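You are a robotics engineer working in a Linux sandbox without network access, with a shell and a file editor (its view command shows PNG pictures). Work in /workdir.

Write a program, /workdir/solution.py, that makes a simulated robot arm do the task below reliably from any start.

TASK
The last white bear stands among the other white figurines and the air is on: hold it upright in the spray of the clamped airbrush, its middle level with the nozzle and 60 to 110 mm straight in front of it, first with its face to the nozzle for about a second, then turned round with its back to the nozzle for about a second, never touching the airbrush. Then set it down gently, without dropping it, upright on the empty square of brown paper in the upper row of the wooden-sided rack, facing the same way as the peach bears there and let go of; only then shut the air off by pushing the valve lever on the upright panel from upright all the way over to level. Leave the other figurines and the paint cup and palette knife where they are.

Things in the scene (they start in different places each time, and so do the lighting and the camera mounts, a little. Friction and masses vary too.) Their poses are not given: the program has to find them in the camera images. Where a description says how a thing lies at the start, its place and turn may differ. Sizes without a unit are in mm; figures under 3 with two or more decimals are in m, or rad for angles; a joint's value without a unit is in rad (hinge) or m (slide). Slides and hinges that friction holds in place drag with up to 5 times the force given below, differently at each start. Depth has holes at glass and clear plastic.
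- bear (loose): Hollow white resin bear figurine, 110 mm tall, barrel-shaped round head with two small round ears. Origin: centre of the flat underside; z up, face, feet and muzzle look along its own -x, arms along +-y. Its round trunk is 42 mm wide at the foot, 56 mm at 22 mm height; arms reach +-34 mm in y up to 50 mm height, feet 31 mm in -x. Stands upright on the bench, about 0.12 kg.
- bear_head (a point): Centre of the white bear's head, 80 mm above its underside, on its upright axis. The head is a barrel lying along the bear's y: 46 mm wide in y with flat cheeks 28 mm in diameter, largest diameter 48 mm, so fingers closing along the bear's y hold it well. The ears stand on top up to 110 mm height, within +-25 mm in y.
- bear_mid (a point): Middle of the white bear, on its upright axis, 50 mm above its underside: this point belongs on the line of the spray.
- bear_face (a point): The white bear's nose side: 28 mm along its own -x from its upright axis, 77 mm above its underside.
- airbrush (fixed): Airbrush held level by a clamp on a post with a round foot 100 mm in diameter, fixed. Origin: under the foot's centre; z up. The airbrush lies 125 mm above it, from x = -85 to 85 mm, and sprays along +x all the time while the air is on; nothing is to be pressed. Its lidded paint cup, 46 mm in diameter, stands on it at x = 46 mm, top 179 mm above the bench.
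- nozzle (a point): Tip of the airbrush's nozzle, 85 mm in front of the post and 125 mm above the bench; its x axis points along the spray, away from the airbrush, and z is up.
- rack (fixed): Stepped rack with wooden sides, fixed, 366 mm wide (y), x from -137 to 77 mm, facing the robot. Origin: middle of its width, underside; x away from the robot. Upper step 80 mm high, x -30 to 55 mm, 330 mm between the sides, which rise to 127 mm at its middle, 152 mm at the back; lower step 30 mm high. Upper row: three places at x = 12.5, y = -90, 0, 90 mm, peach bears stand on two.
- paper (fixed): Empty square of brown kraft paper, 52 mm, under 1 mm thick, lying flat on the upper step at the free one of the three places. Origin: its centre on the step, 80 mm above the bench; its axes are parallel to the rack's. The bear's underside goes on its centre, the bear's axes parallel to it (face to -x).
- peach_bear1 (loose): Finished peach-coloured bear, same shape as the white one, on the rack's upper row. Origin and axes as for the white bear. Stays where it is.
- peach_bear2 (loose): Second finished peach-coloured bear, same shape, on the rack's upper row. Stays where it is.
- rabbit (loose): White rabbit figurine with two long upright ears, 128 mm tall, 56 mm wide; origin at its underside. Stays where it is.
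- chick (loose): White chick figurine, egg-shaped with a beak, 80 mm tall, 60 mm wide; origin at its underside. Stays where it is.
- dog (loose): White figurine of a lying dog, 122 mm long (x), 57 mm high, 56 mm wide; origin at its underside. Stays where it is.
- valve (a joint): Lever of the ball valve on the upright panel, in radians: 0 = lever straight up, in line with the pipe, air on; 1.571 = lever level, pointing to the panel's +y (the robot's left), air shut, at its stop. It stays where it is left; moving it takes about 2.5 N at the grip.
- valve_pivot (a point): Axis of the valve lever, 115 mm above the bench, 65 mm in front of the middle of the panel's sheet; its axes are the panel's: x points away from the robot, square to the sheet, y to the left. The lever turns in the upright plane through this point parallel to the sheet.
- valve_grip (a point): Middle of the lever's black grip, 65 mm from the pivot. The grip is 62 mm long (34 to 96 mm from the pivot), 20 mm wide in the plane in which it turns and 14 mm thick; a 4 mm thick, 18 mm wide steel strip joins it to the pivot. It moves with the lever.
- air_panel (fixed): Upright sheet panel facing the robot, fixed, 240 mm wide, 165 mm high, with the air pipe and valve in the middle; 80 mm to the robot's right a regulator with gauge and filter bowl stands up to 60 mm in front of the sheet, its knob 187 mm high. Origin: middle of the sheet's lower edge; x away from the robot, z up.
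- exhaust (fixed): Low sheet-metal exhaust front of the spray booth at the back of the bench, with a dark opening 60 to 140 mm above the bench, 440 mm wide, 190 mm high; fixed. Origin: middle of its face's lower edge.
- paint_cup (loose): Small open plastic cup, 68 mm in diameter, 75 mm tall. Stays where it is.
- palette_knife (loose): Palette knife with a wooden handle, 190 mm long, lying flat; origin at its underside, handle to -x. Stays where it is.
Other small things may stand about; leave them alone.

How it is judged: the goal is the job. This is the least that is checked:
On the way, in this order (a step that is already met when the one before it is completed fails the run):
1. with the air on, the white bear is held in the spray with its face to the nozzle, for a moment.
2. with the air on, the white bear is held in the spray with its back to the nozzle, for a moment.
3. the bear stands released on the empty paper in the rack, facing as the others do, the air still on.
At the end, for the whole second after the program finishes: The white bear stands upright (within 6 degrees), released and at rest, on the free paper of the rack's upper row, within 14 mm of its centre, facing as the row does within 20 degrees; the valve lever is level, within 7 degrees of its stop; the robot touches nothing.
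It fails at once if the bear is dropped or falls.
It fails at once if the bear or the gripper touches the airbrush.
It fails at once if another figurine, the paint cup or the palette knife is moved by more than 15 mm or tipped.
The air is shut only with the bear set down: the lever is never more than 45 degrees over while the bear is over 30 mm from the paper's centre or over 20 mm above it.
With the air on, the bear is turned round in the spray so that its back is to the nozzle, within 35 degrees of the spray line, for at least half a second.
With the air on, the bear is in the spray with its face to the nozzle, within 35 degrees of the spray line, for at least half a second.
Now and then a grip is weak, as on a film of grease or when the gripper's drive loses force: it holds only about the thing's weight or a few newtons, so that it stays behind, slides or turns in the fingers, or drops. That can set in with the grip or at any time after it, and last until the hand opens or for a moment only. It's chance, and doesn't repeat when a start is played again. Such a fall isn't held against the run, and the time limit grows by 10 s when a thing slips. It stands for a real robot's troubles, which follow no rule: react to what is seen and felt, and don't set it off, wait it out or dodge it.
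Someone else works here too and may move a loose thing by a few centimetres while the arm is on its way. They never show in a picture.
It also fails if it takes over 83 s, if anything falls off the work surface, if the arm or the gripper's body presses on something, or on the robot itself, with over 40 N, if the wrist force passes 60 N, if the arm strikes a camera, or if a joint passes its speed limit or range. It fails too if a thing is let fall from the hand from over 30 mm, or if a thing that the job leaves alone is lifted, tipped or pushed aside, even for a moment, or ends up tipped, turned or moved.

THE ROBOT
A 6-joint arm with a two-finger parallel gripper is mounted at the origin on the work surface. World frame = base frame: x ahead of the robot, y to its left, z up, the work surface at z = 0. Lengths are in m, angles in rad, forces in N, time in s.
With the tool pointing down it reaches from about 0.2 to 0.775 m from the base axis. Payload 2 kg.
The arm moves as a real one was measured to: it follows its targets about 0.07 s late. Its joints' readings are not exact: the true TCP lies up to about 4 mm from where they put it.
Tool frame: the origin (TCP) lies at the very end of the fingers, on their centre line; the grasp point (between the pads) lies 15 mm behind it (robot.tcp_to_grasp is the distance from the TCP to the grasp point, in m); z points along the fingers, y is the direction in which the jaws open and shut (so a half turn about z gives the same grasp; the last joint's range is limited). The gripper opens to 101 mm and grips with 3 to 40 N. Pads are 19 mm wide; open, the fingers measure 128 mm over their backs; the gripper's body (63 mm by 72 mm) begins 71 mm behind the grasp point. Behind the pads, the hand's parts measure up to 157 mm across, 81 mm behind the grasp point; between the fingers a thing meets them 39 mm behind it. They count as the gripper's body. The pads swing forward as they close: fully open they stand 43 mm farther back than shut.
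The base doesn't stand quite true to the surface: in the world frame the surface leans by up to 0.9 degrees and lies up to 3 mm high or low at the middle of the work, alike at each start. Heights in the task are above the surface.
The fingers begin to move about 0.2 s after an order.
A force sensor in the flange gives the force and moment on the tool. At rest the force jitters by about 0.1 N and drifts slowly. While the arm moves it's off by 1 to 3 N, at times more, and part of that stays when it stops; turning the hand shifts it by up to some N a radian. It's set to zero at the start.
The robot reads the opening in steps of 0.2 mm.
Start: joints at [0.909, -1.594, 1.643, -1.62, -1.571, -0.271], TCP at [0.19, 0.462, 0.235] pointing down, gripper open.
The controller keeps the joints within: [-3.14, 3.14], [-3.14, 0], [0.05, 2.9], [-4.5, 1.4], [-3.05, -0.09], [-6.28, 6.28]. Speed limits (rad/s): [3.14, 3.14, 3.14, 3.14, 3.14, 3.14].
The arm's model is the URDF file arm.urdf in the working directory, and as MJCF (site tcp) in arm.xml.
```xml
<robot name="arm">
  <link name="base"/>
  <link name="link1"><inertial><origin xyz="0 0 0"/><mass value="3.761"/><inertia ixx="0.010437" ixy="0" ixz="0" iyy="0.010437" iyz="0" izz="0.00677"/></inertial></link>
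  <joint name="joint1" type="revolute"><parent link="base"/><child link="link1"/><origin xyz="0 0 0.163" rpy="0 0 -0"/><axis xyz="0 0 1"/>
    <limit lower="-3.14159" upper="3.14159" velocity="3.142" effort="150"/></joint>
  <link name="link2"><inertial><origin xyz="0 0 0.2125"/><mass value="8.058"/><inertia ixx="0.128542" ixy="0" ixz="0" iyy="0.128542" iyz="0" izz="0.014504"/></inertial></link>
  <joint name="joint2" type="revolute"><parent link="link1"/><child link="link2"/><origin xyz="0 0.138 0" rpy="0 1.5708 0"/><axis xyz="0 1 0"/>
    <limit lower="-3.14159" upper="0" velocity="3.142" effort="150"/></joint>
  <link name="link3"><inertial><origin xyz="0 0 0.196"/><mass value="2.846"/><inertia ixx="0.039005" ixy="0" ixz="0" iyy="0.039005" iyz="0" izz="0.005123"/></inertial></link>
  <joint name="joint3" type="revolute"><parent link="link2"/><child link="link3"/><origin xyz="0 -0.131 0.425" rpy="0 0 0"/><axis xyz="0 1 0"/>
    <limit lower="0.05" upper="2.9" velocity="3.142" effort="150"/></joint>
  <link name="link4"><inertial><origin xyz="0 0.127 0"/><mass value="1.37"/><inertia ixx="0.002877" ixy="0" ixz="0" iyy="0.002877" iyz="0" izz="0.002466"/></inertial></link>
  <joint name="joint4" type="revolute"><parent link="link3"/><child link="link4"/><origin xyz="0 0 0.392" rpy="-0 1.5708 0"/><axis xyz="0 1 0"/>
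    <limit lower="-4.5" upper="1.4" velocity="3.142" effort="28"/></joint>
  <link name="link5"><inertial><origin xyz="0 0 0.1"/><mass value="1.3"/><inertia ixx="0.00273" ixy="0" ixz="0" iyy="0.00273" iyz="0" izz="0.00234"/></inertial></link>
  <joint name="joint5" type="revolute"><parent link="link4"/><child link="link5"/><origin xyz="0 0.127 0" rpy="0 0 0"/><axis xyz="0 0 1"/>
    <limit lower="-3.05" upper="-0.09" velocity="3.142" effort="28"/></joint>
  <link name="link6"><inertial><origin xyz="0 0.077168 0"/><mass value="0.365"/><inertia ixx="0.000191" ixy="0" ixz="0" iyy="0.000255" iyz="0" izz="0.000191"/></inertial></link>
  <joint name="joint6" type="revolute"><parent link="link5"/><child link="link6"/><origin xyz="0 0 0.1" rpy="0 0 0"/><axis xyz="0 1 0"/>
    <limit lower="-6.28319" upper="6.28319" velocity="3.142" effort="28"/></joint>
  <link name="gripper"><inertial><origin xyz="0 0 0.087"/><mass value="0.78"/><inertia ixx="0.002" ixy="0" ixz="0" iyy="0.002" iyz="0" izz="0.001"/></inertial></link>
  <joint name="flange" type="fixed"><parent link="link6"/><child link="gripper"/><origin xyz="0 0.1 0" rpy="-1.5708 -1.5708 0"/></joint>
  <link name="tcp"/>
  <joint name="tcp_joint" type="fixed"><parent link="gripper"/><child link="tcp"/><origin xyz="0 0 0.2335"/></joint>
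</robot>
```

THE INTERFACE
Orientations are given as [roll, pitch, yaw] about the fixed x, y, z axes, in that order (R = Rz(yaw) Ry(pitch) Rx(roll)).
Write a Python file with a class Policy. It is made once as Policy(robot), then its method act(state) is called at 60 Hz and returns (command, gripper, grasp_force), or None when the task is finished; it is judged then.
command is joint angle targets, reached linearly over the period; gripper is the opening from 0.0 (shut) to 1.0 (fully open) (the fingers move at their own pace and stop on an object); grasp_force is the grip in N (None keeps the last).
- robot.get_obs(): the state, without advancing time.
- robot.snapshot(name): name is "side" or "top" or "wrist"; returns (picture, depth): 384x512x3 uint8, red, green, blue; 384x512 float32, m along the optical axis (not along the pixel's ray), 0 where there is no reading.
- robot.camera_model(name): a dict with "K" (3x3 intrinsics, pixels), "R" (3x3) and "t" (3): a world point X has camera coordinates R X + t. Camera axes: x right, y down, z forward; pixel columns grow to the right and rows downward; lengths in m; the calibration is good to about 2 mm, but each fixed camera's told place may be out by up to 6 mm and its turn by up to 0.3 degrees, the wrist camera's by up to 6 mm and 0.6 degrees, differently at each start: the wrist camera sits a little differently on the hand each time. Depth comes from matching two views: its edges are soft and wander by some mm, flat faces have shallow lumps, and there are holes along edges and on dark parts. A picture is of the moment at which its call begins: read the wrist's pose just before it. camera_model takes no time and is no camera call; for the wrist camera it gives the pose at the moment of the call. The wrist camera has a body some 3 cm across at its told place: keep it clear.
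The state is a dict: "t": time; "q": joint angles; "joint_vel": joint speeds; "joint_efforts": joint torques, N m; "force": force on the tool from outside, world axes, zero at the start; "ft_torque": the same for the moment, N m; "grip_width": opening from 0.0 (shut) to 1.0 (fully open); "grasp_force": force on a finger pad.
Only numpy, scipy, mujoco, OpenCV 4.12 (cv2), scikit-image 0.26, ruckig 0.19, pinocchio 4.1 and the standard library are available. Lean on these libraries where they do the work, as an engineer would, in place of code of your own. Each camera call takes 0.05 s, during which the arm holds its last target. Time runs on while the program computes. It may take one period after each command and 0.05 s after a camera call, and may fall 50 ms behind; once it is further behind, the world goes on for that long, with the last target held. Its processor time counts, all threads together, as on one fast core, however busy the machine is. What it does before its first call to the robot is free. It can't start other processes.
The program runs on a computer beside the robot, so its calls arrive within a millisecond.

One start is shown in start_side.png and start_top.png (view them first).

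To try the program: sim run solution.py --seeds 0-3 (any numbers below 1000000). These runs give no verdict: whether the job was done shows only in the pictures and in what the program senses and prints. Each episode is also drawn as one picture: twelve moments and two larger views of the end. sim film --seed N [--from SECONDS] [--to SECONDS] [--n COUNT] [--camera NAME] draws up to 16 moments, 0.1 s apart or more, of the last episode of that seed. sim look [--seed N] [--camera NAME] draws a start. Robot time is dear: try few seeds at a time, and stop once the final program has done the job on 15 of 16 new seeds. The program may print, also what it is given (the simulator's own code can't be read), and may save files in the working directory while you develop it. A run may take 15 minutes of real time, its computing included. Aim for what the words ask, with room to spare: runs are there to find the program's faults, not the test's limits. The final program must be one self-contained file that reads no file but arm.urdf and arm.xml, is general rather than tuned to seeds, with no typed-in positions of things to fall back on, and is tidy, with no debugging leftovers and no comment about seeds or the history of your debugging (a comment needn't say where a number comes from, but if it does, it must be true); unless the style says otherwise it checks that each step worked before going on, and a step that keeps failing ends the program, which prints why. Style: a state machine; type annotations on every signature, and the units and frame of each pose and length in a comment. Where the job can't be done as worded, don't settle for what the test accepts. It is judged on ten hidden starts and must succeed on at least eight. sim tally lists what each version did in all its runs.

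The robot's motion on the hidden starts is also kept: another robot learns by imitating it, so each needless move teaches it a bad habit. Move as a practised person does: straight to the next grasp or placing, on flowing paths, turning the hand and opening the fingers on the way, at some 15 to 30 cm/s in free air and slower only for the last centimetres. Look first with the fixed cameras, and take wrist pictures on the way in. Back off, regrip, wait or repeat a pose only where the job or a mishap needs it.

View /workdir/start_side.png

View /workdir/start_top.png

```bash
cd /workdir; ls -la; cat arm.xml; sim --help; nproc; python -V
```

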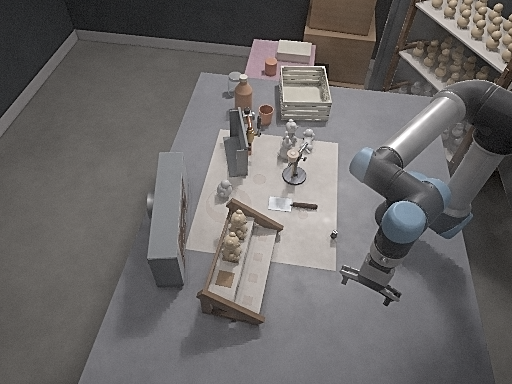

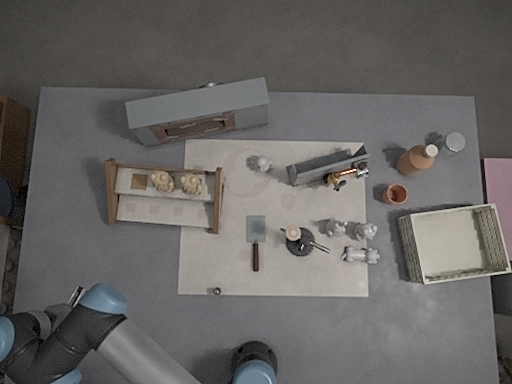

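```text
total 580
drwxr-xr-x  3 agent agent   4096 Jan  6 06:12 .
drwxr-xr-x 23 root  root    4096 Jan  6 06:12 ..
-rw-r--r--  1 agent agent   2854 Jan  1  1970 arm.urdf
-rw-r--r--  1 agent agent   1909 Jan  1  1970 arm.xml
drwxr-xr-x  2 agent agent   4096 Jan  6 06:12 pics
-rw-r--r--  1 agent agent 297422 Jan  1  1970 start_side.png
-rw-r--r--  1 agent agent 273423 Jan  1  1970 start_top.png
<mujoco model="arm">
  <compiler angle="radian" eulerseq="XYZ"/>
  <worldbody>
    <body name="link1" pos="0 0 0.163" euler="0 0 -0">
      <joint name="joint1" axis="0 0 1" range="-3.14159 3.14159" armature="2.91"/>
      <inertial pos="0 0 0" mass="3.761" fullinertia="0.010437 0.010437 0.00677 0 0 0"/>
      <body name="link2" pos="0 0.138 0" euler="0 1.5708 0">
        <joint name="joint2" axis="0 1 0" range="-3.14159 0" armature="2.91"/>
        <inertial pos="0 0 0.2125" mass="8.058" fullinertia="0.128542 0.128542 0.014504 0 0 0"/>
        <body name="link3" pos="0 -0.131 0.425" euler="0 0 0">
          <joint name="joint3" axis="0 1 0" range="0.05 2.9" armature="2.58"/>
          <inertial pos="0 0 0.196" mass="2.846" fullinertia="0.039005 0.039005 0.005123 0 0 0"/>
          <body name="link4" pos="0 0 0.392" euler="-0 1.5708 0">
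            <joint name="joint4" axis="0 1 0" range="-4.5 1.4" armature="0.302"/>
            <inertial pos="0 0.127 0" mass="1.37" fullinertia="0.002877 0.002877 0.002466 0 0 0"/>
            <body name="link5" pos="0 0.127 0" euler="0 0 0">
              <joint name="joint5" axis="0 0 1" range="-3.05 -0.09" armature="0.297"/>
              <inertial pos="0 0 0.1" mass="1.3" fullinertia="0.00273 0.00273 0.00234 0 0 0"/>
              <body name="link6" pos="0 0 0.1" euler="0 0 0">
                <joint name="joint6" axis="0 1 0" range="-6.28319 6.28319" armature="0.292"/>
                <inertial pos="0 0.077168 0" mass="0.365" fullinertia="0.000191 0.000255 0.000191 0 0 0"/>
                <body name="gripper" pos="0 0.1 0" euler="-1.5708 -1.5708 0">
                  <inertial pos="0 0 0.087" mass="0.78" diaginertia="0.002 0.002 0.001"/>
                  <site name="tcp" pos="0 0 0.2335"/>
                </body>
              </body>
            </body>
          </body>
        </body>
      </body>
    </body>
  </worldbody>
</mujoco>usage: sim [-h] {run,look,film,tally} ...

positional arguments:
  {run,look,film,tally}

options:
  -h, --help            show this help message and exit
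4
Python 3.13.15
```

```bash
cd /workdir; for c in run look film tally; do sim $c --help; done; ls pics; for s in 1 2 3; do sim look --seed $s; done; ls pics
```

```text
usage: sim run [-h] [--seeds SEEDS] [--film] program

positional arguments:
  program

options:
  -h, --help     show this help message and exit
  --seeds SEEDS
  --film
usage: sim look [-h] [--seed SEED] [--camera CAMERA]

options:
  -h, --help       show this help message and exit
  --seed SEED
  --camera CAMERA
usage: sim film [-h] [--seed SEED] [--from START] [--to STOP] [--n N]
                [--camera CAMERA]

options:
  -h, --help       show this help message and exit
  --seed SEED
  --from START
  --to STOP
  --n N
  --camera CAMERA
usage: sim tally [-h] [program]

positional arguments:
  program

options:
  -h, --help  show this help message and exit
picture: /workdir/pics/look_1.png
picture: /workdir/pics/look_2.png
picture: /workdir/pics/look_3.png
look_1.png
look_2.png
look_3.png
```

View /workdir/pics/look_1.png

View /workdir/pics/look_2.png

View /workdir/pics/look_3.png

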